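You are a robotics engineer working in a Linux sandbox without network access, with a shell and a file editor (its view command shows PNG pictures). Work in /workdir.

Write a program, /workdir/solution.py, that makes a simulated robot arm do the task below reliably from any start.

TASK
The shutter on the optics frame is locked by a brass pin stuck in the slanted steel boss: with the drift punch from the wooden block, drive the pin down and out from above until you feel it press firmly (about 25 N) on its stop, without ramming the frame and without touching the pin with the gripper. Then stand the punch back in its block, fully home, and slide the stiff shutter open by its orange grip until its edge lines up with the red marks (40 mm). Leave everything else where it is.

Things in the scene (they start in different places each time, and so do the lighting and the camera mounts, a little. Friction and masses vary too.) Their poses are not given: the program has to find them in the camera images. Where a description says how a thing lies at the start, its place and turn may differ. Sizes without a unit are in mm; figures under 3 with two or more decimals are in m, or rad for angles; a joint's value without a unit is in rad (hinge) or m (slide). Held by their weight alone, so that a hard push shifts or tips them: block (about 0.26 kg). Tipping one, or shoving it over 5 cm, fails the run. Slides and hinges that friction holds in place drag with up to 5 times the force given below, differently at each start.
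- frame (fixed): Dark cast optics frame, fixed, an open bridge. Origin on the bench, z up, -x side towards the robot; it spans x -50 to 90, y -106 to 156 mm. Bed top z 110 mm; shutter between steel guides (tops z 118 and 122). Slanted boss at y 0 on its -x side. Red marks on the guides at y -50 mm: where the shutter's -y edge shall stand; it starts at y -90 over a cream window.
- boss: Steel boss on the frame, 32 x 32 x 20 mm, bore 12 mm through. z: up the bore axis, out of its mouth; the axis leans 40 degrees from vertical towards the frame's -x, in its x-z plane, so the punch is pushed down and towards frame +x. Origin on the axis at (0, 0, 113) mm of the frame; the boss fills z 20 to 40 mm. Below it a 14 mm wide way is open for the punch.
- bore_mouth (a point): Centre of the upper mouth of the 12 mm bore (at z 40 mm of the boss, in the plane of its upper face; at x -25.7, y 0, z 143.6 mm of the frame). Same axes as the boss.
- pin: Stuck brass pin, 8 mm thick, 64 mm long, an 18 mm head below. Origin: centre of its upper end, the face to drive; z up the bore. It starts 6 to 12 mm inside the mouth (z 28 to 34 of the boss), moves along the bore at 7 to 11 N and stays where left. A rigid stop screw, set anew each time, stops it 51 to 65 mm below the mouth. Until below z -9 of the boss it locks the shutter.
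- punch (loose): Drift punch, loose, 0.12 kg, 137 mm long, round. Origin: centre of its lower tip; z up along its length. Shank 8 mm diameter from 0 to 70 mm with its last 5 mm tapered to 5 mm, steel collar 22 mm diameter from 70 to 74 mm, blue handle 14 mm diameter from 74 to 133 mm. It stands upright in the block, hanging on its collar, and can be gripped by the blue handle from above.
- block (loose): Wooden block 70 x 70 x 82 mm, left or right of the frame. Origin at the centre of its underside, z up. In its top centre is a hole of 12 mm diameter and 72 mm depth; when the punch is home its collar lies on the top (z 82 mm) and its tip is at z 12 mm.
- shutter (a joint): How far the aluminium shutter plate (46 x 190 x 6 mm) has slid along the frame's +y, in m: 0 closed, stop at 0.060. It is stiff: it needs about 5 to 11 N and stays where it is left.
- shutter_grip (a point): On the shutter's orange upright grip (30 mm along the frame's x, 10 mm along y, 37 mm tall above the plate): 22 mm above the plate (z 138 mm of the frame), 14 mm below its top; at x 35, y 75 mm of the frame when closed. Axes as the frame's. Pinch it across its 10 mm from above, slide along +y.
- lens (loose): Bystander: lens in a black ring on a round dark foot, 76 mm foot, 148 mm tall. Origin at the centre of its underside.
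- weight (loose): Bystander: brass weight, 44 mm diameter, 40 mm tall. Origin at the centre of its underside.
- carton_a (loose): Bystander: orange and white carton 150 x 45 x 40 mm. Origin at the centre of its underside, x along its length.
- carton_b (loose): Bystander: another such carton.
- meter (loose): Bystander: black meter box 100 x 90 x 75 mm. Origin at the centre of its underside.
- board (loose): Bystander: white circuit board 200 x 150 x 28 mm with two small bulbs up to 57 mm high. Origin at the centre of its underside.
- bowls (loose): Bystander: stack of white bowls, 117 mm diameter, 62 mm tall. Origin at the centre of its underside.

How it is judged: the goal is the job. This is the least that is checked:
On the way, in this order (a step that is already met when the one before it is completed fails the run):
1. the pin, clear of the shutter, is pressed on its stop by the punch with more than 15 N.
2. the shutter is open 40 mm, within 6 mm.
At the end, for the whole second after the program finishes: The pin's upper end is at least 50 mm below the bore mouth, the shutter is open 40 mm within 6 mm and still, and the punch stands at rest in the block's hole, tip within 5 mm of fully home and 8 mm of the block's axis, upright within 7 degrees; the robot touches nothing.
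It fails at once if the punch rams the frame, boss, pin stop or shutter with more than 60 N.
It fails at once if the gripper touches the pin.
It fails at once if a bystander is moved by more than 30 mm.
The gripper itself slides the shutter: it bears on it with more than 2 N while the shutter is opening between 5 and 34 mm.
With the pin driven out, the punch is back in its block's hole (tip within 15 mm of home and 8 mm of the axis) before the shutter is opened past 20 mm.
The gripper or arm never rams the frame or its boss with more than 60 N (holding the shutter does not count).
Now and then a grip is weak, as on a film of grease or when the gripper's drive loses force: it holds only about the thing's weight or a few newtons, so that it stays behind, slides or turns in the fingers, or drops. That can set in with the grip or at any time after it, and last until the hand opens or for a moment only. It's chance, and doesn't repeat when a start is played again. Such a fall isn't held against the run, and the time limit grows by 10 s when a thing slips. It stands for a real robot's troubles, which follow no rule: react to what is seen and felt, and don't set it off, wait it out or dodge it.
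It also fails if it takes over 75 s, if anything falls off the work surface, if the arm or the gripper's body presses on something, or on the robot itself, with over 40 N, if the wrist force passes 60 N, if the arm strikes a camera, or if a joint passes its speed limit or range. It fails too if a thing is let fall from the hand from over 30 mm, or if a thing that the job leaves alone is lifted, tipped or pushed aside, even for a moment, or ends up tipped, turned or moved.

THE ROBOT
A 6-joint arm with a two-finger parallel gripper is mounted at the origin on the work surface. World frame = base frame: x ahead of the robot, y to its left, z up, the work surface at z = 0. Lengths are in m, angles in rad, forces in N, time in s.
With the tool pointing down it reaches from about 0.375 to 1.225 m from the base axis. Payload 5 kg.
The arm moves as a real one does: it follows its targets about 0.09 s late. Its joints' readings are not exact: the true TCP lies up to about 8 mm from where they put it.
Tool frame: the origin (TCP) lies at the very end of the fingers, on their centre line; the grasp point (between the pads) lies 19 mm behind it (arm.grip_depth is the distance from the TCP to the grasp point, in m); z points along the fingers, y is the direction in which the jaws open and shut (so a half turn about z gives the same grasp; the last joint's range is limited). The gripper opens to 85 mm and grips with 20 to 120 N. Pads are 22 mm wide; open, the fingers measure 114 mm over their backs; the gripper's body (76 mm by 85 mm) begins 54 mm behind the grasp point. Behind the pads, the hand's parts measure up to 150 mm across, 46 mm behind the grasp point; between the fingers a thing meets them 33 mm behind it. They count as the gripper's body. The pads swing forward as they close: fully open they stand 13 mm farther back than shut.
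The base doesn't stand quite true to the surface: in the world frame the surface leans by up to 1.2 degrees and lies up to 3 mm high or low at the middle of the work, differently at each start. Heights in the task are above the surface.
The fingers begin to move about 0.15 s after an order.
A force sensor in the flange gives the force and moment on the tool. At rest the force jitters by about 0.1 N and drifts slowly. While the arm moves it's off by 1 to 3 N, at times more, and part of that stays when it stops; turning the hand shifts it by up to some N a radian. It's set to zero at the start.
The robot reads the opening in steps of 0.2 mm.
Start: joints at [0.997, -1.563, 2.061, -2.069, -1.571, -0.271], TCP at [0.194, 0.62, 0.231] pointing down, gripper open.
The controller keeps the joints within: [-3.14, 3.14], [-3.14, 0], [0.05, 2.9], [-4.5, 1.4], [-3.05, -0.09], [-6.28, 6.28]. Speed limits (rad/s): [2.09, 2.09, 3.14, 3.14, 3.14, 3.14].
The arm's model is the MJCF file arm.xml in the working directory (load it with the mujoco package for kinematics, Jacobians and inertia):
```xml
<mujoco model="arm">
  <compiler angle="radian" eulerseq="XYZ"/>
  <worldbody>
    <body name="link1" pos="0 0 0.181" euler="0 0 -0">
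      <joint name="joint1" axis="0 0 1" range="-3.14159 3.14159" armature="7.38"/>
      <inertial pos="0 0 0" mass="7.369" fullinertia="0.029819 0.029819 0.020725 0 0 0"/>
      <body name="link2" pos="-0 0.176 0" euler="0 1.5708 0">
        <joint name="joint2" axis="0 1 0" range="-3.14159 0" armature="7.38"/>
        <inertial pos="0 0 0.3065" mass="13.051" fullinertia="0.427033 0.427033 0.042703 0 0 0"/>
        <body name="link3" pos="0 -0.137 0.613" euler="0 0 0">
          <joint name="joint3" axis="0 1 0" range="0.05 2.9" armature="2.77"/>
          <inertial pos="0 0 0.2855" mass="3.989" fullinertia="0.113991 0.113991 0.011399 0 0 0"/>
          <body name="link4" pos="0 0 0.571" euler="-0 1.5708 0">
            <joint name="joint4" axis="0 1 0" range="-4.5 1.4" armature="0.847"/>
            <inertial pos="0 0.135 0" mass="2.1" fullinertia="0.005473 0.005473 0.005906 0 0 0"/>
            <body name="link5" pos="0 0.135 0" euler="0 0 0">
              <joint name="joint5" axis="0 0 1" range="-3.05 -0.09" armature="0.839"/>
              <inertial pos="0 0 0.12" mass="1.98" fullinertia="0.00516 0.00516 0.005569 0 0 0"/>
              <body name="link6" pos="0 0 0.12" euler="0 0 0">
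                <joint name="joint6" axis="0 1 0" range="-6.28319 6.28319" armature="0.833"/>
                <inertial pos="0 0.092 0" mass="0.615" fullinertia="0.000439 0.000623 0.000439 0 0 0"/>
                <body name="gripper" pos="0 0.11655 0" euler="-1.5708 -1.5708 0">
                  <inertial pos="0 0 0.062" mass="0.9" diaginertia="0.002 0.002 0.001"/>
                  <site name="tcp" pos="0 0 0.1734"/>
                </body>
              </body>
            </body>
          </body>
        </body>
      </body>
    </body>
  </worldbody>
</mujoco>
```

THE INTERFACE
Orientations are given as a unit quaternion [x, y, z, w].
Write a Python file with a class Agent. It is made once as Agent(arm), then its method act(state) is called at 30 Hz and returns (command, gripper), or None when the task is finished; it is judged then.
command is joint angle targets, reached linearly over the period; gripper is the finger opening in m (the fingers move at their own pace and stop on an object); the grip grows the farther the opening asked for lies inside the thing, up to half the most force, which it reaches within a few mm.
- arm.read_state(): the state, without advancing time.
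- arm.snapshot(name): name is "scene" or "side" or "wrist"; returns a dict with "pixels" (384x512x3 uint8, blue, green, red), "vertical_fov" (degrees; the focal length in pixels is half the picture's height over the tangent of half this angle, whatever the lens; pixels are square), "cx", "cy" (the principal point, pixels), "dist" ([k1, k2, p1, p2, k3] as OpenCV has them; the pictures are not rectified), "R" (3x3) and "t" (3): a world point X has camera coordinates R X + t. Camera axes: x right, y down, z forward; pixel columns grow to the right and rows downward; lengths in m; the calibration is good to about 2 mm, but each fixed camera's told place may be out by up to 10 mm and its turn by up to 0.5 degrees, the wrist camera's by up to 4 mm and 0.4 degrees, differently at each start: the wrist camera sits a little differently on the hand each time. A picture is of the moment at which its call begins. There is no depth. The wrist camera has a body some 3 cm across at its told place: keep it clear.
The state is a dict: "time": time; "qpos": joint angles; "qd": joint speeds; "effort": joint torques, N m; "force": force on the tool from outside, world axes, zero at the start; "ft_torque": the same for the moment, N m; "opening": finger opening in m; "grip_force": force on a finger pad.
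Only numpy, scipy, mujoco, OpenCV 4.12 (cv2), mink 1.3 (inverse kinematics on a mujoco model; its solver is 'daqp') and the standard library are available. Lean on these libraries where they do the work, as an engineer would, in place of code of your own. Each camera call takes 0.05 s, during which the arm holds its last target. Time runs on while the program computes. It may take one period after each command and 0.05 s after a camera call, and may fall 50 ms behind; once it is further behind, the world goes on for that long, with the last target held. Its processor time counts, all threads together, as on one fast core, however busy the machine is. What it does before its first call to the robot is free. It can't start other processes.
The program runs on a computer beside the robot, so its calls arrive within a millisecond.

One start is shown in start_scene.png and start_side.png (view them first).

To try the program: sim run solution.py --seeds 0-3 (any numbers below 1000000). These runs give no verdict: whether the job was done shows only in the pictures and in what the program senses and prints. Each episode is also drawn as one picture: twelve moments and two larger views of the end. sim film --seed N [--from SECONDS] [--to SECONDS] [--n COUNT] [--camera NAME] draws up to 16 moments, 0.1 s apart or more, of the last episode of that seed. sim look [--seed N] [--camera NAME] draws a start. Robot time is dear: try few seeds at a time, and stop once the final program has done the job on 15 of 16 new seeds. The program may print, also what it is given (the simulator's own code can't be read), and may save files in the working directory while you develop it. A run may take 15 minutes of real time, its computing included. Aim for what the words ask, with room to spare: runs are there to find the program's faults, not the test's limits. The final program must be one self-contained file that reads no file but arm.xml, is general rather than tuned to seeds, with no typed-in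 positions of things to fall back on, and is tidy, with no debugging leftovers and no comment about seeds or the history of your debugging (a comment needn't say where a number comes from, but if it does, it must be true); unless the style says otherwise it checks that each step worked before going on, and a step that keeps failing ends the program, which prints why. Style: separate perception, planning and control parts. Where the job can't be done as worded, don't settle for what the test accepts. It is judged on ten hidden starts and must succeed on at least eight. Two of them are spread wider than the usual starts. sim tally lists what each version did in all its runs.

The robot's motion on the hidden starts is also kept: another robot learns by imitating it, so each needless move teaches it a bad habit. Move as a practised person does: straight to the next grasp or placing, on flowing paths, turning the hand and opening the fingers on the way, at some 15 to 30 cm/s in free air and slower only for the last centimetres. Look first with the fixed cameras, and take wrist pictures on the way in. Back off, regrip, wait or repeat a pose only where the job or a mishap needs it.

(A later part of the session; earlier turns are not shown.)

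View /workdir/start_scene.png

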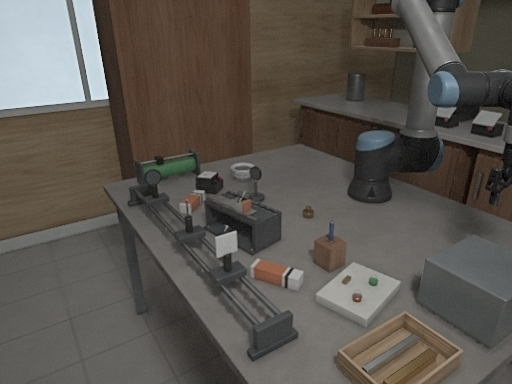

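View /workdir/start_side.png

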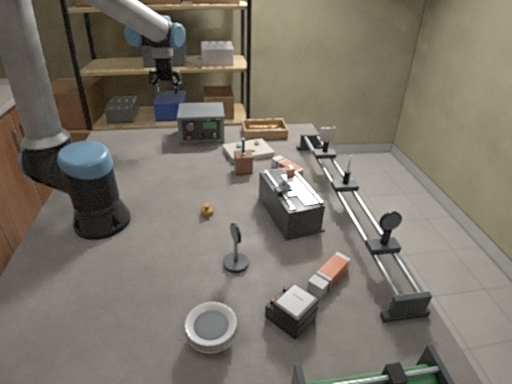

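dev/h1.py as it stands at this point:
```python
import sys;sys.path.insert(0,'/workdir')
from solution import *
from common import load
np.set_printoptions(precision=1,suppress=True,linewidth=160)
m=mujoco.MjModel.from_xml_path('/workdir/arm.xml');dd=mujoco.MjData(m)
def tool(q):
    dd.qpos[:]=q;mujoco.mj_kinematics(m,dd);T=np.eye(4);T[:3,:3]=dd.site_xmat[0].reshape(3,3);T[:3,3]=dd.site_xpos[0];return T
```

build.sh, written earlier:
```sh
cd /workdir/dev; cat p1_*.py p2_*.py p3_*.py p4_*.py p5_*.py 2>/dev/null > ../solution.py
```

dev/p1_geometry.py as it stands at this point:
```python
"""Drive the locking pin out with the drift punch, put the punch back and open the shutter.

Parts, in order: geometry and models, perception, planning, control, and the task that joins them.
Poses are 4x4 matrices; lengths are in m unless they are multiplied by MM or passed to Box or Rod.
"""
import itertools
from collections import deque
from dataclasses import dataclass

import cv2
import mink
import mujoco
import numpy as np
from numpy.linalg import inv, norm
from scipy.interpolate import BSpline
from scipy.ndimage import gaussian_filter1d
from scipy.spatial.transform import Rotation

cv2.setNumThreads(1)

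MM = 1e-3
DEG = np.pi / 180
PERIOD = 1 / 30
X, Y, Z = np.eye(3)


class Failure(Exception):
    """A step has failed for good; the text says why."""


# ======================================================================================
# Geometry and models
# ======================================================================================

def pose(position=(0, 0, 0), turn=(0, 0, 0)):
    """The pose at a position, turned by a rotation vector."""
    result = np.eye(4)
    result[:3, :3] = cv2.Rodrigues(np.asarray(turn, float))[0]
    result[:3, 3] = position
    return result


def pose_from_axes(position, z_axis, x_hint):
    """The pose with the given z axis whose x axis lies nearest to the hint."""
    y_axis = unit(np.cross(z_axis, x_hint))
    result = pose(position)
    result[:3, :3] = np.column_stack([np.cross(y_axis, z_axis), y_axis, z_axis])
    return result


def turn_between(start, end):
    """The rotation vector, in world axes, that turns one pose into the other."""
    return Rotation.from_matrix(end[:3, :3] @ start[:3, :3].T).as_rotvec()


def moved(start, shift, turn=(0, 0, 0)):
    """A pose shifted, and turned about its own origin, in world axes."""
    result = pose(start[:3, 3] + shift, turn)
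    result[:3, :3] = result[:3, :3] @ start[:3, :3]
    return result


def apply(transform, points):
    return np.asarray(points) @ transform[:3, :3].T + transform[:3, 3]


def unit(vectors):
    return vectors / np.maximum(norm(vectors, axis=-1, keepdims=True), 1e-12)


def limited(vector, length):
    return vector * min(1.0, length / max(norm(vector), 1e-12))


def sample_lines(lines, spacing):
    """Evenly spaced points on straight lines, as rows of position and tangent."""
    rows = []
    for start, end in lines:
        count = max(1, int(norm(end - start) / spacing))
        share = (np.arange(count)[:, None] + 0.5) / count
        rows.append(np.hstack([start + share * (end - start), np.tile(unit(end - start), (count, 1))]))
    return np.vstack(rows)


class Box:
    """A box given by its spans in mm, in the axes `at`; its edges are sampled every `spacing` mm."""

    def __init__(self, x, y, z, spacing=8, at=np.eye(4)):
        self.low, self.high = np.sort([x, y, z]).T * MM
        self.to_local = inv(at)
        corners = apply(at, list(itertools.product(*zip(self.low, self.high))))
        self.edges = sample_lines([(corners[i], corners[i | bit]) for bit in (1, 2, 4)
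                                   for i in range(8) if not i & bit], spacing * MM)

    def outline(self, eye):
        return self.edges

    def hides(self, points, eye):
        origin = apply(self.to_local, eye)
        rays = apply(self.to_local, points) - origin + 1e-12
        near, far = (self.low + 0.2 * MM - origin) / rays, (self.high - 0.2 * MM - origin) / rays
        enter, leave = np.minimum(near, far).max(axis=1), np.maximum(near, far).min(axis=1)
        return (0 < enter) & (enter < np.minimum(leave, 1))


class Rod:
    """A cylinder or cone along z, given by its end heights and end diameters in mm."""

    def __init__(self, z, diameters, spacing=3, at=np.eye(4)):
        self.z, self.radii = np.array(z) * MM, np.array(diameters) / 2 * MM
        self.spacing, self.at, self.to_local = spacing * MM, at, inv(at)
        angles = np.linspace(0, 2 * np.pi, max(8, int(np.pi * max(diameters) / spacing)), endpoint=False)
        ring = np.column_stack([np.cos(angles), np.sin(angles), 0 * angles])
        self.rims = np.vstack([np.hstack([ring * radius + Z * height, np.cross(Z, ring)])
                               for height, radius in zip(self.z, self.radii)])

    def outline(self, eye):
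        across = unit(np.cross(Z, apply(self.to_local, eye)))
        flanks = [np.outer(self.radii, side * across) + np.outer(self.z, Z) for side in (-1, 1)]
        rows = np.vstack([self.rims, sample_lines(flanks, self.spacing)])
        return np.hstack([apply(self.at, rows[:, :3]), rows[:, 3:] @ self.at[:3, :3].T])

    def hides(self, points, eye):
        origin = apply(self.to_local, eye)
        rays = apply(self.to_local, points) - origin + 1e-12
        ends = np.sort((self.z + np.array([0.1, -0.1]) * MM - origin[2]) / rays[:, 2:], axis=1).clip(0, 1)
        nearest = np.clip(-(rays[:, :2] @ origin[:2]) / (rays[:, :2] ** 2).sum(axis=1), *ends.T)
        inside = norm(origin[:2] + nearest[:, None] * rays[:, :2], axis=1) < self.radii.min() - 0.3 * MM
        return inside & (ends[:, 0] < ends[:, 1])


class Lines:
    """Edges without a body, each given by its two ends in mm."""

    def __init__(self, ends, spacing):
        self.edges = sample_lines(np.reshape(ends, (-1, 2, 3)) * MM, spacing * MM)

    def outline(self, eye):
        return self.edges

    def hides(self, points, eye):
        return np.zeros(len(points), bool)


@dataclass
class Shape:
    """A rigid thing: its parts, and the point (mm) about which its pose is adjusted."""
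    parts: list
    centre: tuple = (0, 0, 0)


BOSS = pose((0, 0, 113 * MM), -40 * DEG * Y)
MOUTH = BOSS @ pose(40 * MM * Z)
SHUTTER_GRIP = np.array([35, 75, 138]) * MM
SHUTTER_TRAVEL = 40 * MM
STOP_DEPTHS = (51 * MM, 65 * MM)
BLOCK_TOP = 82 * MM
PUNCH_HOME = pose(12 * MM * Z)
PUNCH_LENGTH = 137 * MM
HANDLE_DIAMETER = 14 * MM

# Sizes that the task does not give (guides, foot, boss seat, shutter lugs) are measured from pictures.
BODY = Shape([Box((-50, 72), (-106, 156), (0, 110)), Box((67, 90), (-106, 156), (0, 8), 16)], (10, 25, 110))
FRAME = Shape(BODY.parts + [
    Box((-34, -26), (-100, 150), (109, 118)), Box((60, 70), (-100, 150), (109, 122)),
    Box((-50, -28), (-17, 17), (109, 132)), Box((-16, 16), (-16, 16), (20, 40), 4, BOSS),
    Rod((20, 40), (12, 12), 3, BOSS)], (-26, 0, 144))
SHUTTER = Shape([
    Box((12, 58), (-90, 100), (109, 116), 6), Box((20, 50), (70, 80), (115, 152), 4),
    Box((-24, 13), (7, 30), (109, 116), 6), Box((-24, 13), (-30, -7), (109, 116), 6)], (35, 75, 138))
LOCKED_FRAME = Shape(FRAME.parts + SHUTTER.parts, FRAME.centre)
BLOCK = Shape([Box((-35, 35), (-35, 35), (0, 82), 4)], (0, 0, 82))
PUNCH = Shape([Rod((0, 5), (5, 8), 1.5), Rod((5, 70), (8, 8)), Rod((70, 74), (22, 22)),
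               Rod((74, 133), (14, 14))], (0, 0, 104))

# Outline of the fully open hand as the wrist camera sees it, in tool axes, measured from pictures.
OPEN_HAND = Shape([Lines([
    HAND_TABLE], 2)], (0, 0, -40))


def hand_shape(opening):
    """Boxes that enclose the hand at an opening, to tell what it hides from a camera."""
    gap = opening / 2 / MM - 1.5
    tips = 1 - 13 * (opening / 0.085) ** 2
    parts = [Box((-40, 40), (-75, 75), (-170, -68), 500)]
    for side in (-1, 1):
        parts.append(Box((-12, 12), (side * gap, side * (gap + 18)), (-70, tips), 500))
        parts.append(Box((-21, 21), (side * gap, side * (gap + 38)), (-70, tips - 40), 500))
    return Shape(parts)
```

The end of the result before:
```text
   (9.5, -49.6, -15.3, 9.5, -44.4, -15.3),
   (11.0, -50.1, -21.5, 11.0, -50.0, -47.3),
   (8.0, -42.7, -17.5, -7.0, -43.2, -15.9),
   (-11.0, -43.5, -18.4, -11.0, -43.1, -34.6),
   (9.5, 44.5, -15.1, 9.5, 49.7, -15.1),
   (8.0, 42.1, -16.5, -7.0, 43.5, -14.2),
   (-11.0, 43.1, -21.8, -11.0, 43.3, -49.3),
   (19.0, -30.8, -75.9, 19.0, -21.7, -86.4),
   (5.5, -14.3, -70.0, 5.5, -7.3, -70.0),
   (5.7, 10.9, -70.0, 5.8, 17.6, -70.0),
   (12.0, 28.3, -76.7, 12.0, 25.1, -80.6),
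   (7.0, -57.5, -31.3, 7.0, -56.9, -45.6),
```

```bash
cd /workdir/dev; python - <<'E'
rows=[l.strip() for l in open('table.txt')]
t='\n    '.join(' '.join(rows[i:i+2]) for i in range(0,len(rows),2)).rstrip(',')
s=open('p1_geometry.py').read().replace('HAND_TABLE',t);open('p1_geometry.py','w').write(s)
E
sh build.sh; cat > t1.py <<'E'
from h1 import *
import time
O=[];E=[]
for i in range(16):
    d=load(i);M=inv(tool(d['state']['qpos']))@camera_pose(d['wrist']);t=time.time()
    M2,q=calibrate_mount(d['wrist'],M);t1=time.time();e=np.r_[(M2-M)[:3,3]/MM,turn_between(M,M2)/DEG];E.append(e)
    vs=[View(d[c],camera_pose(d[c])) for c in('scene','side')];S=Survey(vs);F,sf=S.frame();B,sb=S.block()
    print(i,e,'%.1f q%.2f'%(norm(e[:3]),q),F[:2,3]/MM,'yaw %.0f s%.2f'%(np.arctan2(F[1,0],F[0,0])/DEG,sf),B[:2,3]/MM,'%.5f'%sb,apply(inv(F),B[:3,3])/MM,'t %.3f %.3f'%(t1-t,time.time()-t1))
    T=[]
    for v,c in zip(vs,('scene','side')):
        u0=v.project(F[:3,3]+[0,0,.06]).astype(int)-[60,50]
        im=cv2.resize(d[c]['pixels'][u0[1]:u0[1]+100,u0[0]:u0[0]+120],None,fx=2,fy=2)
        for p in v.edges(BODY,F)[1]:cv2.circle(im,tuple(np.round((p-u0)*2+.5).astype(int)),0,(0,255,0),-1)
        T.append(im)
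    O.append(np.hstack(T))
print(np.mean(E,0),np.std(E,0))
cv2.imwrite('a.png',np.vstack([np.hstack(O[i*4:i*4+4]) for i in range(4)]))
E
python t1.py
```

View /workdir/dev/a.png

```text
0 [ 2.2 -1.1 -0.2 -0.1 -0.   0.1] 2.5 q0.86 [616.3  56. ] yaw -18 s0.44 [490. 350.] 0.00088 [-211.   240.6    0. ] t 0.028 0.171
1 [ 1.6  3.  -0.6 -0.  -0.   0.1] 3.5 q0.89 [518.1 112.1] yaw 15 s0.46 [375. 350.] 0.00172 [-76.6 266.8   0. ] t 0.019 0.164
2 [ 3.1 -0.3 -1.4  0.  -0.  -0. ] 3.4 q0.94 [563.2 -30.8] yaw -15 s0.47 [ 400. -305.] 0.00105 [ -86.7 -307.1    0. ] t 0.012 0.160
3 [-0.3  0.1  0.4 -0.  -0.   0.1] 0.5 q0.93 [541.9 -60.6] yaw 3 s0.57 [440. 270.] 0.00088 [-84.5 335.5   0. ] t 0.011 0.157
4 [-0.6  0.2 -4.1 -0.  -0.   0.1] 4.1 q0.93 [510.6  75.9] yaw -15 s0.48 [360. 400.] 0.00125 [-229.3  274.1    0. ] t 0.009 0.157
5 [-2.6 -0.5 -2.9  0.1 -0.   0.1] 4.0 q0.85 [589.8 107.8] yaw -6 s0.39 [ 395. -230.] 0.00156 [-158.4 -356.3    0. ] t 0.009 0.156
6 [-0.  -0.9  1.6 -0.  -0.   0.1] 1.8 q0.92 [ 573.3 -143.3] yaw 15 s0.44 [435. 215.] 0.00100 [-40.8 381.9   0. ] t 0.009 0.162
7 [-0.1  1.4 -0.1 -0.1  0.   0.1] 1.4 q0.89 [620.9 -68.2] yaw -9 s0.41 [480. 195.] 0.00085 [-180.4  237.9    0. ] t 0.009 0.151
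8 [ 1.2  1.9 -0.7  0.1  0.  -0. ] 2.3 q0.88 [559.1  56.8] yaw -3 s0.46 [ 430. -245.] 0.00092 [-113.1 -308.1    0. ] t 0.007 0.159
9 [ 0.4 -1.1 -0.3  0.1 -0.1  0.1] 1.2 q0.88 [ 636.2 -102.8] yaw 9 s0.34 [ 475. -355.] 0.00105 [-198.6 -223.8    0. ] t 0.009 0.156
10 [ 2.5  2.7 -3.2 -0.1  0.   0.1] 4.9 q0.90 [ 660.6 -134.1] yaw -12 s0.39 [480. 245.] 0.00065 [-255.5  333.3    0. ] t 0.009 0.165
11 [ 3.3 -0.7 -2.1  0.1 -0.   0.1] 4.0 q0.96 [649.5  11. ] yaw -12 s0.45 [ 515. -280.] 0.00118 [ -71.1 -312.6    0. ] t 0.008 0.149
12 [-1.4  0.6  1.1  0.  -0.   0. ] 1.9 q0.89 [658.1  -6.7] yaw -12 s0.38 [550. 265.] 0.00086 [-162.2  243.3    0. ] t 0.008 0.151
13 [ 0.2 -1.6  1.   0.  -0.   0. ] 1.9 q0.94 [563.1  37.4] yaw -9 s0.48 [415. 340.] 0.00164 [-193.6  275.7    0. ] t 0.007 0.149
14 [ 2.1 -0.6 -0.8  0.  -0.   0.1] 2.3 q0.94 [540.9 -51.9] yaw 6 s0.40 [395. 225.] 0.00092 [-116.2  290.7    0. ] t 0.009 0.153
15 [-0.6  3.8  0.7 -0.   0.   0. ] 3.9 q0.93 [591.  138.7] yaw -15 s0.47 [ 435. -195.] 0.00158 [ -64.3 -362.7    0. ] t 0.007 0.152
[ 0.7  0.4 -0.7 -0.  -0.   0.1] [1.6 1.6 1.6 0.  0.  0. ]
```

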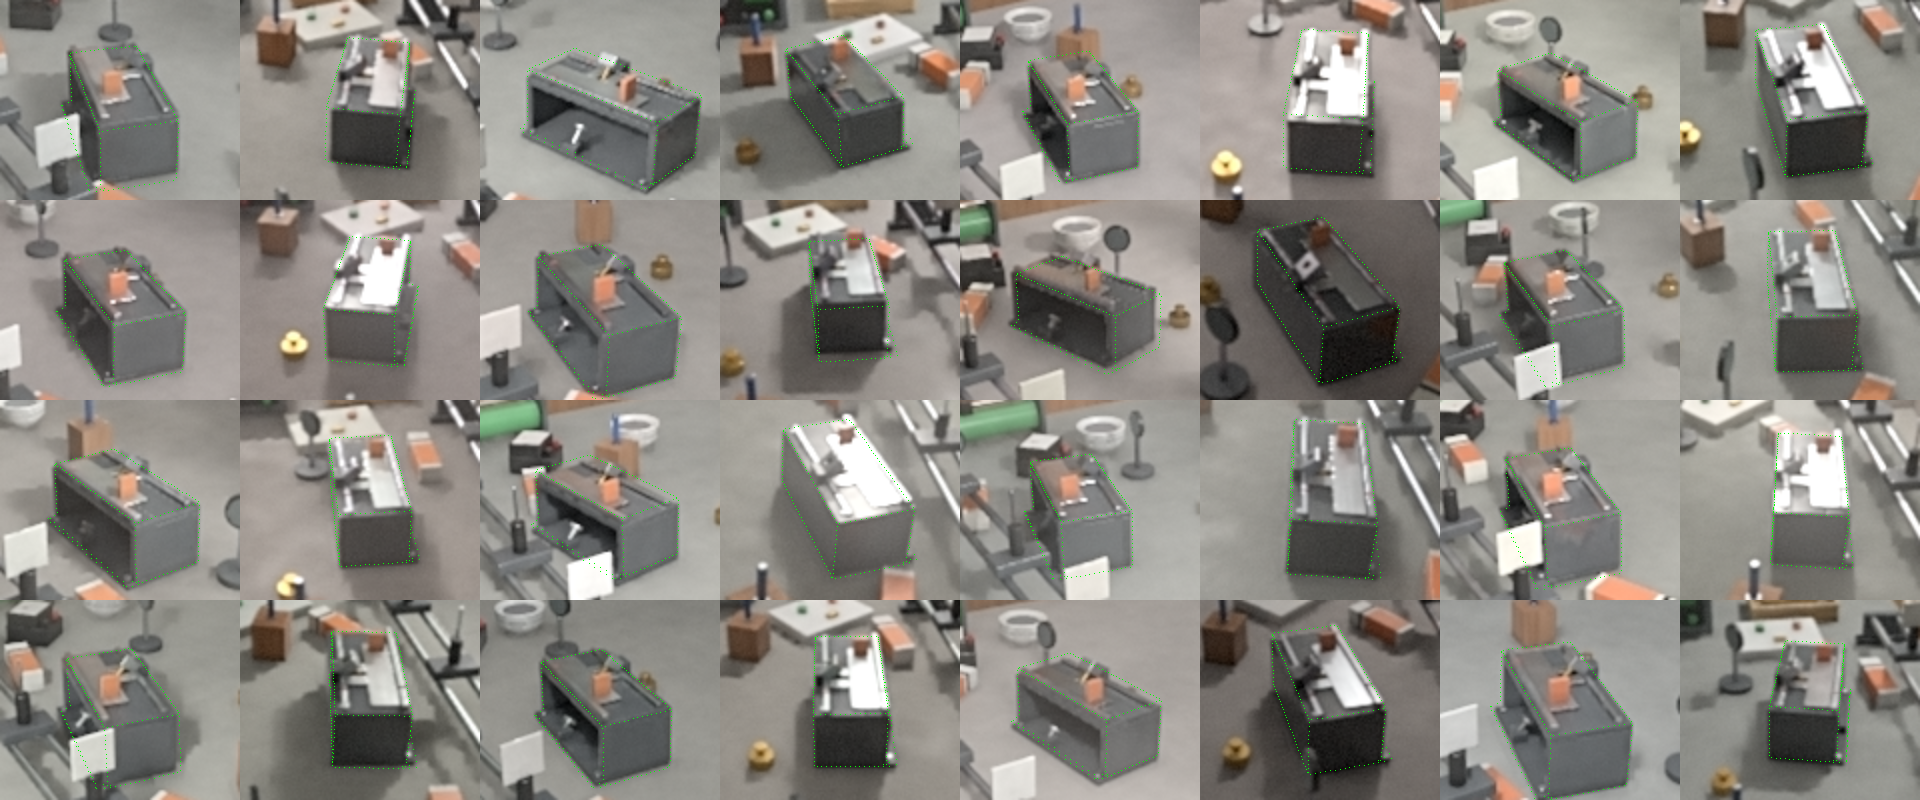

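```bash
cd /workdir; cat > dev/p3_planning.py <<'E'
# ======================================================================================
# Planning
# ======================================================================================

CRUISE = 0.28           # m/s in free air
CREEP = 0.03            # m/s for the last stretch
FEEL = 0.02             # m/s when a contact is due
ACCELERATION = 0.6
TURN_LENGTH = 0.2       # a turn of one radian takes as long as this much travel
BASE_CLEARANCE = 0.45   # paths bend to keep about this far from the base axis
TRAVEL_HEIGHT = 0.22    # above everything that stands on the bench
GRASP_HEIGHT = 91 * MM  # TCP above the punch's tip: the palm just clears the punch's head
HAND_ON_PUNCH = pose_from_axes(GRASP_HEIGHT * Z, -Z, Y)


class Move:
    """A smooth, timed path of a point fixed in the hand; its goal can be corrected on the way.

    The path is a B-spline that starts and ends on the first and last pose and is drawn
    towards those between. `held` is the moving point's pose in tool axes.
    """

    def __init__(self, poses, held=np.eye(4), creep=(0.0, 0.015), end_speed=0.0):
        self.start, self.goal, self.to_tool = poses[0], poses[-1], inv(held)
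        controls = np.array([np.r_[at[:3, 3], turn_between(self.start, at)] for at in poses])
        degree = min(3, len(poses) - 1)
        knots = np.r_[[0] * degree, np.linspace(0, 1, len(poses) - degree + 1), [1] * degree]
        curve = BSpline(knots, controls, degree)(np.linspace(0, 1, 300))
        steps = np.diff(curve, axis=0) * np.repeat([1, TURN_LENGTH], 3)
        lengths = np.maximum(norm(steps, axis=1), 1e-9)
        travelled = np.r_[0, np.cumsum(lengths)]
        times = np.r_[0, np.cumsum(lengths / self._speeds(steps, lengths, creep, end_speed))]
        self._times, progress = self._smoothed(times, travelled, end_speed)
        self._samples = np.column_stack([np.interp(progress, travelled, column) for column in curve.T])
        self._left = travelled[-1] - progress
        self.clock = 0.0
        self._corrections = []

    @staticmethod
    def _speeds(steps, lengths, creep, end_speed):
        done = np.cumsum(lengths) - lengths / 2
        left = lengths.sum() - done
        bend = np.r_[0, norm(np.diff(unit(steps), axis=0), axis=1)] / lengths
        squares = np.minimum(CRUISE ** 2, ACCELERATION / np.maximum(bend, 1e-6))
        squares[(done < creep[0]) | (left < creep[1])] = max(CREEP, end_speed) ** 2
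        squares = np.minimum.reduce([squares, 2 * ACCELERATION * done, end_speed ** 2 + 2 * ACCELERATION * left])
        return np.sqrt((squares + 2 * ACCELERATION * np.abs(done[:, None] - done)).min(axis=1))

    @staticmethod
    def _smoothed(times, travelled, end_speed, lead=0.1, tick=0.01):
        clock = np.arange(-lead, times[-1] + lead + tick, tick)
        progress = np.interp(clock, times, travelled) + end_speed * np.maximum(clock - times[-1], 0)
        progress = gaussian_filter1d(progress, lead / tick / 2, mode="nearest", truncate=2)
        count = min(np.searchsorted(progress, travelled[-1] - 1e-6) + 1, len(clock))
        return clock[:count] + lead, progress[:count]

    @property
    def finished(self):
        return self.clock >= self._times[-1]

    @property
    def remaining(self):
        """Length of path still to go."""
        return np.interp(self.clock, self._times, self._left)

    def correct(self, goal):
        """Blend the rest of the path over to a better-known goal."""
        shift, turn = goal[:3, 3] - self.goal[:3, 3], turn_between(self.goal, goal)
        duration = np.clip(0.6 * (self._times[-1] - self.clock), PERIOD, 0.7)
        self._corrections.append((self.clock, duration, shift, turn))
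        self.goal = goal

    def tool_pose(self, ahead=0.0):
        now = self.clock + ahead
        sample = np.array([np.interp(now, self._times, column) for column in self._samples.T])
        at = moved(self.start, sample[:3] - self.start[:3, 3], sample[3:])
        for since, duration, shift, turn in self._corrections:
            share = np.clip((now - since) / duration, 0, 1)
            share = share * share * (3 - 2 * share)
            at = moved(at, share * shift, share * turn)
        return at @ self.to_tool


def at_height(start, height):
    return moved(start, (height - start[2, 3]) * Z)


def backed_off(tool, distance):
    return tool @ pose(-distance * Z)


def around_base(start, end):
    """A pose that bends the way between two others round the robot's base, if it needs bending."""
    middle = moved(start, (end - start)[:3, 3] / 2, turn_between(start, end) / 2)
    radius = norm(middle[:2, 3])
    wanted = min(BASE_CLEARANCE, norm(start[:2, 3]), norm(end[:2, 3]))
    return moved(middle, np.r_[unit(middle[:2, 3]), 0] * 2 * max(wanted - radius, 0))


def plan_reach(tool, grasp, rise=0.0):
    """The empty hand's way to a grasp: out along the fingers, over, and in along the fingers."""
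    out = [backed_off(tool, rise * share) for share in (0.6, 1.0)] if rise else []
    over = backed_off(grasp, 0.14)
    middle = around_base(([tool] + out)[-1], over)
    middle = at_height(middle, max(middle[2, 3], TRAVEL_HEIGHT))
    return Move([tool, *out, middle, over, backed_off(grasp, 0.06), grasp])


def plan_carry(punch, held, depth, goal, lead_in, end_speed):
    """The punch's way: straight out of a hole `depth` deep, over, and in along the goal's axis."""
    out = [punch @ pose(height * Z) for height in (0.6 * depth, depth + 0.01, depth + 0.05)]
    into = [goal @ pose(height * Z) for height in (lead_in, 0.45 * lead_in, 0)]
    middle = around_base(out[-1], into[0])
    middle = at_height(middle, max(middle[2, 3], TRAVEL_HEIGHT - 0.02))
    return Move([punch, *out, middle, *into], held, creep=(0.003, 0.012), end_speed=end_speed)


def punch_in_block(block, frame):
    """The punch at home, turned like the frame so that it only has to tilt on its way to the bore."""
    home = block @ PUNCH_HOME
    return pose_from_axes(home[:3, 3], home[:3, 2], frame[:3, 0])


def shutter_grasp(frame):
    """Jaws across the grip, fingertips clear of the plate and the guides."""
    return frame @ pose_from_axes(SHUTTER_GRIP - 13 * MM * Z, -Z, X)


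E
cat > dev/p4_control.py <<'E'
# ======================================================================================
# Control
# ======================================================================================

JOINT_SPEEDS = np.array([2.09, 2.09, 3.14, 3.14, 3.14, 3.14])
SHOT_TIME = 0.05


class Robot:
    """Turns tool poses into joint commands. Methods that move are generators of commands."""

    def __init__(self, arm):
        self.arm = arm
        model = mujoco.MjModel.from_xml_path("arm.xml")
        self._commanded, self._measured = mink.Configuration(model), mink.Configuration(model)
        self._task = mink.FrameTask("tcp", "site", position_cost=1.0, orientation_cost=0.3)
        self._limits = [mink.ConfigurationLimit(model)]
        self._forces = deque(maxlen=5)
        self._force_zero = np.zeros(3)
        self._joint_load = 0.0
        self._pace = 1.0
        self.sense(arm.read_state())
        self._commanded.update(self.state["qpos"])
        self.target = self.tool
        self.opening = 0.085

    def sense(self, state):
        self.state = state
        self._measured.update(state["qpos"])
        self.tool = self._measured.get_transform_frame_to_world("tcp", "site").as_matrix()
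        self._forces.append(state["force"])

    @property
    def force(self):
        return self.state["force"] - self._force_zero

    def zero_force(self):
        self._force_zero = np.mean(self._forces, axis=0)

    def command(self, target):
        """The command that takes the tool to a pose within this period, joint speeds permitting."""
        before = self._commanded.q
        self._task.set_target(mink.SE3.from_matrix(target))
        for _ in range(2):
            velocity = mink.solve_ik(self._commanded, [self._task], 1.0, "daqp", 1e-8, limits=self._limits)
            self._commanded.integrate_inplace(velocity, 1.0)
        step = self._commanded.q - before
        self._joint_load = np.max(np.abs(step) / JOINT_SPEEDS / PERIOD)
        self._commanded.update(before + step / max(1.0, self._joint_load / 0.8))
        self.target = target
        return self._commanded.q, self.opening

    def wait(self, seconds):
        for _ in range(round(seconds / PERIOD)):
            yield self.command(self.target)

    def follow(self, move, until=0.0):
        """Follow a move until only the given length of it is left, slowing if a joint runs fast."""
        while not move.finished and (until == 0 or move.remaining > until):
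            self._pace = np.clip(self._pace * np.sqrt(0.55 / max(self._joint_load, 1e-6)), 0.1,
                                 min(1.0, self._pace + 0.05))
            move.clock += PERIOD * self._pace
            yield self.command(move.tool_pose())

    def shot(self, camera, move=None):
        """Take a picture. During a move, run ahead first to make up for the hold that this causes."""
        if move is not None and not move.finished:
            move.clock += (PERIOD + SHOT_TIME / 2) * self._pace
            yield self.command(move.tool_pose())
            move.clock += SHOT_TIME / 2 * self._pace
            self._joint_load = 0.0
        return self.arm.snapshot(camera)

    def set_fingers(self, opening):
        """Open or close the fingers and wait until they have stopped."""
        self.opening = opening
        yield from self.wait(0.2)
        for _ in range(45):
            before = self.state["opening"]
            yield from self.wait(2 * PERIOD)
            if abs(self.state["opening"] - before) < 0.3 * MM:
                return

    def slide(self, axis, speed, give=0.002):
        """One period's advance along an axis, giving way to sideways forces (m/s per N)."""
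        sideways = self.force - axis * (self.force @ axis)
        sideways = sideways - limited(sideways, 1.5)
        return self.command(moved(self.target, (axis * speed + limited(give * sideways, 0.012)) * PERIOD))


E
cat > dev/p5_task.py <<'E'
class Agent:
    def __init__(self, arm):
        self.robot = Robot(arm)
        self.script = self.run()

    def act(self, state):
        self.robot.sense(state)
        return next(self.script, None)

    def note(self, *a):
        print('%.2f' % self.robot.state['time'], *a)

    def look(self, move=None):
        shot = yield from self.robot.shot("wrist", move)
        tool = camera_pose(shot) @ inv(self.told_mount)
        return View(shot, tool @ self.mount, [(hand_shape(self.robot.state["opening"]), tool)]), tool

    def run(self):
        r = self.robot
        shots = {n: r.arm.snapshot(n) for n in ("wrist", "scene", "side")}
        self.told_mount = inv(r.tool) @ camera_pose(shots["wrist"])
        self.mount, q = calibrate_mount(shots["wrist"], self.told_mount)
        S = Survey([View(shots[n], camera_pose(shots[n])) for n in ("scene", "side")])
        frame, _ = S.frame(); block, _ = S.block()
        d = lambda a, b: np.r_[(b - a)[:3, 3] / MM, turn_between(a, b) / DEG].round(1)
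        move = plan_reach(r.target, punch_in_block(block, frame) @ HAND_ON_PUNCH)
        r.opening = 0.045
        for k, left in enumerate((0.13, 0.06)):
            yield from r.follow(move, left)
            v, tool = yield from self.look(move)
            b, q = (track_block if k else find_block)(v, block)
            self.note('block', d(block, b), q); block = b
            move.correct(punch_in_block(block, frame) @ HAND_ON_PUNCH)
        yield from r.follow(move)
        yield from r.set_fingers(0.0)
        self.note('grip', r.state['opening'], r.state['grip_force'], r.force)
        held = inv(r.tool) @ punch_in_block(block, frame)
        self.note('held', d(inv(HAND_ON_PUNCH), held))
        yield from self.look()
        entry = pose(0.008 * Z)
        move = plan_carry(r.target @ held, held, 0.07, frame @ MOUTH @ entry, 0.07, FEEL)
        for k, left in enumerate((0.25, 0.10, 0.045, 0.014)):
            yield from r.follow(move, left)
            v, tool = yield from self.look(move)
            if k == 0: continue
            f, q = (track_frame if k > 1 else find_frame)(v, frame, [(PUNCH, tool @ held)])
            self.note('frame', d(frame @ MOUTH, f @ MOUTH), q); frame = f
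            move.correct(frame @ MOUTH @ entry)
        yield from r.follow(move)
        r.zero_force()
        mouth = frame @ MOUTH; axis = -mouth[:3, 2]
        tip = lambda: (inv(mouth) @ r.tool @ held)[:3, 3]
        for i in range(300):
            F = -r.force @ axis; dep = -tip()[2]
            if i % 3 == 0 or dep > .05: self.note('push', (tip() / MM).round(1), (mouth[:3, :3].T @ r.force).round(1), 'cmd %.2f' % ((inv(mouth) @ r.target @ held)[2, 3] / MM))
            if F > 30 or (dep < 0.004 and F > 6): break
            yield r.slide(axis, FEEL if dep < 0.046 else 0.005)
        for i in range(15):
            yield from r.wait(PERIOD); self.note('hold', (tip() / MM).round(2), (mouth[:3, :3].T @ r.force).round(1))
        yield from self.look()
        home = punch_in_block(block, frame)
        move = plan_carry(r.target @ held, held, -tip()[2], home @ pose(0.078 * Z), 0.09, FEEL)
        for left in (0.25, 0.08, 0.02):
            yield from r.follow(move, left)
            v, tool = yield from self.look(move)
            b, q = track_block(v, block, [(PUNCH, tool @ held)])
            self.note('block', d(block, b), q)
        yield from r.follow(move)
        r.zero_force()
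        for i in range(200):
            t = (inv(home) @ r.tool @ held)[:3, 3]
            if i % 3 == 0 or t[2] < .002: self.note('home', (t / MM).round(1), r.force.round(1))
            if r.force[2] > 4: break
            yield r.slide(-home[:3, 2], 0.05 if 0.008 < t[2] < 0.066 else 0.015)
        yield from r.set_fingers(0.04)
        move = plan_reach(r.target, shutter_grasp(frame), 0.12)
        for left in (0.3, 0.12, 0.055):
            yield from r.follow(move, left)
            v, tool = yield from self.look(move)
            if left > .2: continue
            f, q = track_frame(v, frame)
            self.note('frame', d(frame @ MOUTH, f @ MOUTH), q); frame = f
            move.correct(shutter_grasp(frame))
        yield from r.follow(move)
        yield from r.wait(.1); r.zero_force()
        yield from r.set_fingers(0.0)
        self.note('grip', r.state['opening'], r.state['grip_force'], r.force)
        yield from self.look()
        for i in range(40):
            yield r.slide(frame[:3, 1], 0.03)
            if i % 2 == 0: self.note('shut', (inv(shutter_grasp(frame)) @ r.tool)[:3, 3].round(4) / MM, (frame[:3, :3].T @ r.force).round(1), r.state['opening'], r.state['grip_force'])
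        yield from r.wait(.2)
        yield from self.look()
        yield from r.set_fingers(0.035)
        yield from r.follow(Move([r.target, backed_off(r.target, .06)], creep=(0, 0)))
        yield from self.look()
E
cat > dev/logged.py <<'E'
import sys,pickle,time,os
sys.path.insert(0,'/workdir')
import numpy as np, solution
np.set_printoptions(suppress=True,linewidth=200)
class Arm:
    def __init__(s,arm):s.a=arm;s.shots=[];s.grip_depth=arm.grip_depth
    def read_state(s):return s.a.read_state()
    def snapshot(s,n):
        st=s.a.read_state();c=s.a.snapshot(n);s.shots.append(dict(c,name=n,state=st));return c
class Agent(solution.Agent):
    def __init__(s,arm):
        s._a=Arm(arm);s._l=[];super().__init__(s._a);s._f='/workdir/dev/data/run_%d.pkl'%time.time_ns()
    def act(s,st):
        t=time.process_time()
        try:o=super().act(st)
        except Exception:
            import traceback;traceback.print_exc(file=sys.stdout);o=None
        s._l.append(dict(st,cmd=o,cpu=time.process_time()-t,tool=s.robot.tool,target=s.robot.target))
        if o is None:pickle.dump(dict(shots=s._a.shots,log=s._l),open(s._f,'wb'))
        return o
E
cat > dev/run.sh <<'E'
# usage: run.sh program tag seeds...
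cd /workdir; p=$1; tag=$2; shift; shift
for s in "$@"; do rm -f dev/data/run_*.pkl; sim run $p --seeds $s | tee dev/data/$tag$s.txt; mv dev/data/run_*.pkl dev/data/$tag$s.pkl 2>/dev/null; done
E
sh dev/build.sh; sh dev/run.sh dev/logged.py r 0
```

```text
seed 0: ran (27.44 s, 0.14 s of it while the program computed)
  peaks (forces smoothed over 0.04 s; joint_speed as a share of its limit): {'wrist_N': 37.97, 'joint_speed': 0.38}
  printed:
    1.96 block [ 5.2 -2.5 13.1  0.5 -0.8 69.6] 0.8354430379746836
    2.27 block [ 0.6 -0.6 -0.2 -0.1 -0.3 -0.2] 0.8098591549295775
    3.66 grip 0.012582 58.39771091938019 [ 0.00295286 -0.31866142  1.57356865]
    3.66 held [-0.1 -0.1  0.1  0.  -0.   0. ]
    5.56 frame [ 9.7 -4.8  9.5  0.7 -0.7  1.2] 0.8781869688385269
    5.84 frame [-0.4  0.1 -0.  -0.1 -0.1  0.1] 0.863517060367454
    6.09 frame [-0.2  0.   0.3 -0.1 -0.   0. ] 0.8351351351351352
    6.47 push [-0.2  0.   9.8] [-0.   0.1  0.6] cmd 8.00
    6.58 push [-0.2 -0.   7.6] [-0.3 -0.4  0.2] cmd 6.00
    6.67 push [-0.2 -0.   5.6] [0.2 0.1 0.5] cmd 4.00
    6.78 push [-0.2 -0.   3.6] [-0.4 -0.3  0.1] cmd 2.00
    6.88 push [-0.2 -0.   1.6] [-0.1 -0.   0.4] cmd 0.00
    6.97 push [-0.2 -0.  -0.4] [ 0.  -0.   0.5] cmd -2.00
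    7.08 push [-0.2 -0.  -2.4] [-0.  -0.2  0.4] cmd -4.00
    7.17 push [-0.2 -0.  -4.4] [-0.3  0.3  0.6] cmd -6.00
    7.28 push [-0.2 -0.  -6.4] [-0.1  0.  -0.6] cmd -8.00
    7.38 push [-0.2 -0.  -8.4] [ 0.4 -0.1 -0.5] cmd -10.00
    7.47 push [ -0.    0.  -10.3] [-1.  -0.3  8.3] cmd -12.00
    7.58 push [ -0.    0.  -12.2] [-1.   0.2  8.3] cmd -14.00
    7.67 push [ -0.    0.1 -14.2] [-1.3 -0.1  8.8] cmd -16.00
    7.78 push [ -0.    0.  -16.2] [-1.1  0.3  8.6] cmd -18.00
    7.88 push [ -0.    0.  -18.2] [-0.8  0.4  8.8] cmd -20.00
    7.97 push [ -0.1   0.  -20.2] [-1.4 -0.8  8.9] cmd -22.00
    8.07 push [ -0.1   0.  -22.2] [-1.   0.5  8.7] cmd -24.00
    8.18 push [ -0.1   0.  -24.2] [-1.3 -0.   9.1] cmd -26.00
    8.28 push [ -0.1   0.  -26.2] [-1.1 -0.4  8.9] cmd -28.00
    8.38 push [ -0.1   0.  -28.2] [-1.4 -1.2  8.8] cmd -30.00
    8.47 push [ -0.2   0.  -30.3] [-1.  -0.8  9.4] cmd -32.00
    8.57 push [ -0.2   0.  -32.2] [-1.4 -0.6  8.5] cmd -34.00
    8.68 push [ -0.2   0.  -34.2] [-1.5 -0.8  8.6] cmd -36.00
    8.78 push [ -0.2  -0.  -36.2] [-0.5 -0.1  7.9] cmd -38.00
    8.88 push [ -0.2  -0.  -38.2] [-1.8 -0.4  8.5] cmd -40.00
    8.97 push [ -0.2  -0.  -40.2] [-0.8 -1.4  9.1] cmd -42.00
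    9.07 push [ -0.3  -0.  -42.2] [-1.3 -1.2  9.2] cmd -44.00
    9.18 push [ -0.3  -0.1 -44.2] [-1.1 -0.5  9.1] cmd -46.00
    9.28 push [ -0.3  -0.1 -46.2] [-0.7 -0.2  9.7] cmd -48.00
    9.38 push [ -0.3  -0.1 -47.8] [-0.4  0.1  8.6] cmd -48.50
    9.47 push [ -0.3  -0.1 -48.5] [-0.6 -0.2  8.6] cmd -49.00
    9.57 push [ -0.3  -0.1 -49. ] [-0.9 -0.3  8.4] cmd -49.50
    9.68 push [ -0.3  -0.1 -49.5] [-0.7 -1.   8.8] cmd -50.00
    9.78 push [ -0.3  -0.1 -50. ] [-0.9 -0.9  8.9] cmd -50.50
    9.81 push [ -0.3  -0.1 -50.2] [-0.8 -1.   8.7] cmd -50.67
    9.84 push [ -0.3  -0.1 -50.3] [-0.5 -0.8  8.9] cmd -50.83
    9.88 push [ -0.3  -0.1 -50.5] [-0.9 -0.5  8.8] cmd -51.00
    9.91 push [ -0.3  -0.1 -50.7] [-0.9 -0.8  8.9] cmd -51.17
    9.94 push [ -0.3  -0.1 -50.8] [-0.8 -0.5  8.8] cmd -51.33
    9.97 push [ -0.3  -0.1 -51. ] [-0.9 -0.9  9.3] cmd -51.50
    10.01 push [ -0.3  -0.1 -51.2] [-1.  -0.9  9. ] cmd -51.67
    10.04 push [ -0.3  -0.1 -51.3] [-1.1 -0.7  9.2] cmd -51.83
    10.07 push [ -0.3  -0.1 -51.5] [-1.  -0.6  9.3] cmd -52.00
    10.11 push [ -0.4  -0.1 -51.7] [-0.9 -0.5  9.3] cmd -52.17
    10.14 push [ -0.3  -0.1 -51.8] [-0.9 -0.2  9. ] cmd -52.33
    10.18 push [ -0.3  -0.1 -52. ] [-0.6 -0.3  8.9] cmd -52.50
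    10.21 push [ -0.3  -0.1 -52.2] [-1.1 -0.4  8.9] cmd -52.67
    10.24 push [ -0.3  -0.1 -52.3] [-0.7 -0.4  9.2] cmd -52.83
    10.28 push [ -0.3  -0.1 -52.5] [-0.7 -1.   8.9] cmd -53.00
    10.31 push [ -0.3  -0.1 -52.6] [-0.8 -0.9  8.6] cmd -53.17
    10.34 push [ -0.3  -0.1 -52.8] [-0.8 -0.7  8.7] cmd -53.33
    10.38 push [ -0.4  -0.1 -53. ] [-0.5 -0.6  8.9] cmd -53.50
    10.41 push [ -0.4  -0.1 -53.2] [-1.  -0.4  9.2] cmd -53.67
    10.44 push [ -0.4  -0.1 -53.3] [-0.9 -0.   9.2] cmd -53.83
    10.47 push [ -0.3  -0.1 -53.5] [-0.6 -0.4  8.8] cmd -54.00
    10.51 push [ -0.4  -0.1 -53.7] [-0.8 -0.2  8.9] cmd -54.17
    10.54 push [ -0.3  -0.1 -53.8] [-0.7 -0.2  8.8] cmd -54.33
    10.57 push [ -0.4  -0.1 -54. ] [-1.  -0.5  9.2] cmd -54.50
    10.61 push [ -0.4  -0.1 -54.2] [-1.  -0.6  8.8] cmd -54.67
    10.64 push [ -0.3  -0.1 -54.3] [-0.8 -0.8  8.7] cmd -54.83
    10.68 push [ -0.3  -0.1 -54.5] [-0.6 -0.3  9.1] cmd -55.00
    10.71 push [ -0.4  -0.1 -54.7] [-0.7 -0.4  8.9] cmd -55.17
    10.74 push [ -0.4  -0.1 -54.8] [-0.6 -0.5  9. ] cmd -55.33
    10.78 push [ -0.3  -0.1 -55. ] [-0.9 -0.4  9.3] cmd -55.50
    10.81 push [ -0.4  -0.1 -55.2] [-0.8 -0.5  9.2] cmd -55.67
    10.84 push [ -0.4  -0.1 -55.3] [-0.9 -0.3  9. ] cmd -55.83
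    10.88 push [ -0.4  -0.1 -55.5] [-0.8 -0.3  9.2] cmd -56.00
    10.91 push [ -0.4  -0.1 -55.7] [-0.5 -0.1  8.8] cmd -56.17
    10.94 push [ -0.4  -0.1 -55.8] [-0.9 -0.3  8.8] cmd -56.33
    10.97 push [ -0.4  -0.1 -56. ] [-0.9 -0.5  8.9] cmd -56.50
    11.01 push [ -0.4  -0.1 -56.2] [-1.1 -0.2  8.8] cmd -56.67
    11.04 push [ -0.4  -0.1 -56.3] [-1.1 -0.2  8.9] cmd -56.83
    11.07 push [ -0.4  -0.1 -56.5] [-1.6 -0.2  8.8] cmd -57.00
    11.11 push [ -0.4  -0.1 -56.7] [-1.5 -0.5  8.8] cmd -57.17
    11.14 push [ -0.4  -0.1 -56.8] [-1.5 -0.7  9.3] cmd -57.33
    11.18 push [ -0.4  -0.1 -57. ] [-1.8 -0.6  8.8] cmd -57.50
    11.21 push [ -0.4  -0.1 -57.2] [-1.7 -0.1  8.7] cmd -57.67
    11.24 push [ -0.4  -0.1 -57.3] [-1.6 -0.3  8.5] cmd -57.83
    11.28 push [ -0.4  -0.1 -57.5] [-1.8 -0.6  9.2] cmd -58.00
    11.31 push [ -0.4  -0.1 -57.7] [-1.6 -0.6  8.8] cmd -58.17
    11.34 push [ -0.4  -0.1 -57.8] [-1.7 -0.2  8.7] cmd -58.33
    11.38 push [ -0.4  -0.1 -58. ] [-1.5 -0.9  8.7] cmd -58.50
    11.41 push [ -0.4  -0.1 -58.1] [-1.2 -0.7  8.5] cmd -58.67
    11.44 push [ -0.4  -0.1 -58.3] [-1.5 -0.6  8.5] cmd -58.83
    11.47 push [ -0.4  -0.1 -58.5] [-1.6 -0.3  8.2] cmd -59.00
    11.51 push [ -0.5  -0.1 -58.7] [-1.5 -0.3  8.4] cmd -59.17
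    11.54 push [ -0.4  -0.1 -58.8] [-1.3 -0.4  8.5] cmd -59.33
    11.57 push [ -0.5  -0.1 -59. ] [-1.1 -0.2  8.8] cmd -59.50
    11.61 push [ -0.4  -0.1 -59.1] [-1.3 -0.4  9. ] cmd -59.67
    11.64 push [ -0.5  -0.1 -59.3] [-0.9 -0.5  9.4] cmd -59.83
    11.68 push [ -0.4  -0.1 -59.5] [-1.  -0.7  8.9] cmd -60.00
    11.71 push [ -0.5  -0.1 -59.7] [-0.8 -0.2  9. ] cmd -60.17
    11.74 push [ -0.5  -0.1 -59.8] [-0.8 -0.5  8.5] cmd -60.33
    11.78 push [ -0.4  -0.1 -60. ] [-0.6 -0.2  8.7] cmd -60.50
    11.81 push [ -0.5  -0.1 -60.1] [-0.9 -0.2  8.7] cmd -60.67
    11.84 push [ -0.5  -0.1 -60.3] [-0.9 -0.5  8.6] cmd -60.83
    11.88 push [ -0.5  -0.1 -60.5] [-1.  -0.5  8.5] cmd -61.00
    11.91 push [ -0.5  -0.2 -60.7] [-0.4 -0.2  8.6] cmd -61.17
    11.94 push [ -0.5  -0.1 -60.8] [-0.6  0.3  8.3] cmd -61.33
    11.97 push [ -0.5  -0.1 -61. ] [-0.6 -0.4  8. ] cmd -61.50
    12.01 push [ -0.5  -0.2 -61.2] [-0.9 -0.5  7.9] cmd -61.67
    12.04 push [ -0.5  -0.1 -61.3] [-0.9 -0.3  8.4] cmd -61.83
    12.07 push [ -0.5  -0.1 -61.5] [-0.9  0.1  8.3] cmd -62.00
    12.11 push [ -0.5  -0.1 -61.7] [-0.6 -0.2  8.3] cmd -62.17
    12.14 push [ -0.5  -0.1 -61.8] [-0.8 -0.1  8.1] cmd -62.33
    12.18 push [ -0.5  -0.2 -62. ] [-0.8 -0.3  8.1] cmd -62.50
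    12.21 push [ -0.5  -0.1 -62.2] [-0.8 -0.3  8.7] cmd -62.67
    12.24 push [ -0.5  -0.2 -62.3] [-1.   0.1  8.3] cmd -62.83
    12.28 push [ -0.5  -0.2 -62.5] [-1.2 -0.   8.5] cmd -63.00
    12.31 push [ -0.5  -0.1 -62.6] [-1.1 -0.   8.8] cmd -63.17
    12.34 push [ -0.5  -0.1 -62.8] [-0.9  0.2  8.7] cmd -63.33
    12.38 push [ -0.5  -0.1 -63. ] [-1.4  0.2  8.7] cmd -63.50
    12.41 push [ -0.5  -0.1 -63.1] [-1.6  0.1  9. ] cmd -63.67
    12.44 push [ -0.5  -0.1 -63.3] [-1.3  0.4  9.2] cmd -63.83
    12.47 push [ -0.5  -0.1 -63.5] [-1.   0.1  9.3] cmd -64.00
    12.51 push [ -0.5  -0.1 -63.7] [-1.   0.6  8.6] cmd -64.17
    12.54 push [ -0.5  -0.1 -63.8] [-0.8  0.1  8.7] cmd -64.33
    12.57 push [ -0.5  -0.1 -64. ] [-0.7  0.3  8.9] cmd -64.50
    12.61 push [ -0.5  -0.1 -64.2] [-0.8  0.3  8.8] cmd -64.67
    12.64 push [ -0.5  -0.1 -64.3] [-0.8  0.2  9. ] cmd -64.83
    12.68 push [ -0.5  -0.1 -64.5] [-1.4 -0.  15. ] cmd -65.00
    12.71 push [ -0.4  -0.1 -64.6] [-1.5 -0.1 19.8] cmd -65.17
    12.74 push [ -0.3  -0.1 -64.7] [-1.8 -0.2 24.5] cmd -65.33
    12.78 push [ -0.2  -0.1 -64.8] [-2.7 -0.  28.7] cmd -65.50
    12.81 push [ -0.1  -0.  -64.9] [-2.5  0.5 33. ] cmd -65.67
    12.84 hold [ -0.08  -0.   -64.96] [-2.7 -0.3 37.2]
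    12.88 hold [ -0.05   0.02 -65.01] [-3.1 -0.2 38.8]
    12.91 hold [ -0.05   0.04 -65.05] [-3.  -0.6 38.9]
    12.94 hold [ -0.05   0.04 -65.06] [-3.  -0.5 38.8]
    12.97 hold [ -0.04   0.03 -65.06] [-3.  -0.4 38.6]
    13.01 hold [ -0.04   0.04 -65.07] [-2.6 -0.7 38.4]
    13.04 hold [ -0.05   0.04 -65.07] [-2.8 -0.5 38.6]
    13.07 hold [ -0.03   0.04 -65.06] [-3.  -0.6 38. ]
    13.11 hold [ -0.05   0.04 -65.07] [-2.9 -0.5 38.2]
    13.14 hold [ -0.06   0.03 -65.06] [-2.7 -0.5 38.3]
    13.18 hold [ -0.02   0.06 -65.05] [-3.  -0.6 38.3]
    13.21 hold [ -0.03   0.04 -65.06] [-2.8 -0.6 38.3]
    13.24 hold [ -0.03   0.04 -65.07] [-2.9 -0.7 38.3]
    13.28 hold [ -0.04   0.05 -65.07] [-3.1 -0.7 38.1]
    13.31 hold [ -0.05   0.04 -65.06] [-2.9 -0.6 38.2]
    14.76 block [-0.4  0.9 -1.   0.3 -0.1  0.4] 0.7837837837837838
    15.41 block [-0.2 -0.1 -0.9 -0.   0.1  0. ] 0.9368421052631579
    15.79 block [-0.1 -0.2 -0.8 -0.   0.1  0.1] 0.8252427184466019
    16.27 home [-0.1 -0.1 79.3] [ 0.1 -0.  -0. ]
    16.38 home [-0.1 -0.1 77.6] [-1.  -0.4  0.1]
    16.48 home [-0.1 -0.1 76.1] [-0.   0.5 -0. ]
    16.57 home [-0.1 -0.1 74.6] [-0.1  0.3 -0.2]
    16.68 home [-0.1 -0.1 73.1] [-0.3  0.7  0.2]
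    16.77 home [-0.1 -0.1 71.6] [-0.4  0.4 -0.1]
    16.88 home [-0.1 -0.1 70.1] [0.3 0.2 0.1]
    16.98 home [-0.1 -0.1 68.6] [-0.3 -0.3 -0.1]
    17.07 home [-0.1 -0.1 67.1] [0.2 0.3 0.6]
    17.18 home [-0.1 -0.1 65.6] [-0.2  0.3  0.4]
    17.27 home [ 0.   0.  63.2] [ 0.4 -0.2  0.5]
    17.38 home [-0.  -0.  58.6] [-0.1 -0.5 -0.6]
    17.48 home [-0.1 -0.1 53.6] [ 0.2  0.3 -0.9]
    17.57 home [-0.1 -0.1 48.6] [-0.7  0.7 -1.2]
    17.68 home [-0.1 -0.1 43.6] [-1.   0.7 -0.4]
    17.77 home [-0.1 -0.1 38.6] [-0.5  0.9 -0.3]
    17.88 home [-0.1 -0.1 33.6] [ 0.2  0.7 -0.7]
    17.98 home [-0.1 -0.1 28.6] [-0.5  0.7  0.9]
    18.07 home [-0.1 -0.1 23.6] [0.2 1.1 0.4]
    18.18 home [-0.1 -0.1 18.6] [-0.  -0.  -0.9]
    18.27 home [-0.1 -0.1 13.6] [-0.  -0.1 -0.1]
    18.38 home [-0.1 -0.1  8.6] [0.1 0.4 1.1]
    18.48 home [-0.2 -0.1  3.9] [ 0.4  0.1 -0.6]
    18.57 home [-0.2 -0.2  1.5] [-0.2  0.3  0.8]
    18.61 home [-0.2 -0.1  1. ] [-0.3  0.3  0.1]
    18.64 home [-0.2 -0.1  0.4] [-0.6  0.5  0.2]
    18.68 home [-0.1 -0.1 -0. ] [-1.4 -0.2  7.8]
    21.43 frame [ 2.5 -0.5  0.4  0.1  0.2 -0.1] 0.736318407960199
    21.77 frame [ 0.5 -0.6  0.5  0.3  0.3  0.1] 0.6966666666666667
    23.16 grip 0.008854 63.15305471420288 [-3.30185362 -2.39669111  3.84972451]
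    23.24 shut [-0.   0.1 -0.1] [-2.3 -4.3  3.6] 0.008854 63.127827644348145
    23.31 shut [-0.1 -0.4 -0.1] [ -0.8 -12.3   1.5] 0.008854 62.85758435726166
    23.38 shut [-0.2 -1.8 -0.2] [  2.2 -12.4  -2.4] 0.008854 62.23878085613251
    23.44 shut [-0.2 -3.7 -0.2] [  1.3 -12.2  -1.9] 0.008854 62.214016914367676
    23.51 shut [-0.1 -5.7 -0.1] [ -1.2 -11.9   1.4] 0.008854 62.70202338695526
    23.57 shut [-0.1 -7.7 -0.1] [ -0.9 -12.8   2.1] 0.008854 62.826629877090454
    23.64 shut [-0.1 -9.7 -0.1] [ -0.7 -13.2   0. ] 0.008854 62.677001953125
    23.71 shut [ -0.1 -11.7  -0.1] [ -0.5 -13.6   0. ] 0.008854 62.561302185058594
    23.77 shut [ -0.1 -13.7  -0.1] [  0.2 -12.5   0.1] 0.008854 62.549121379852295
    23.84 shut [ -0.1 -15.7  -0.1] [  0.8 -12.6  -0.3] 0.008854 62.54425048828125
    23.91 shut [ -0.1 -17.7  -0.1] [  0.8 -13.   -0.7] 0.008854 62.53866791725159
    23.98 shut [ -0.1 -19.7  -0.1] [  0.5 -13.2  -1.1] 0.008854 62.530251145362854
    24.04 shut [ -0.1 -21.7  -0.1] [  0.1 -12.4  -1.3] 0.008854 62.52231538295746
    24.11 shut [ -0.1 -23.7  -0.1] [  0.7 -12.1  -0.7] 0.008854 62.516857981681824
    24.18 shut [ -0.1 -25.6  -0.1] [  0.1 -12.7   0.4] 0.008854 62.54849195480347
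    24.24 shut [ -0.1 -27.7  -0.1] [  1.2 -12.6   0.5] 0.008854 62.55224347114563
    24.31 shut [ -0.1 -29.7  -0.1] [  0.3 -13.4   0.2] 0.008854 62.54716336727142
    24.38 shut [ -0.1 -31.7  -0.1] [  0.  -12.8   0.4] 0.008854 62.59120523929596
    24.44 shut [ -0.1 -33.6  -0. ] [ -0.5 -13.7   0.6] 0.008854 62.605944871902466
    24.51 shut [ -0.1 -35.7  -0.1] [ -0.5 -13.3   0.3] 0.008854 62.60164797306061
seed 0 drawn, picture: /workdir/pics/film_20_0.png
1 run
```

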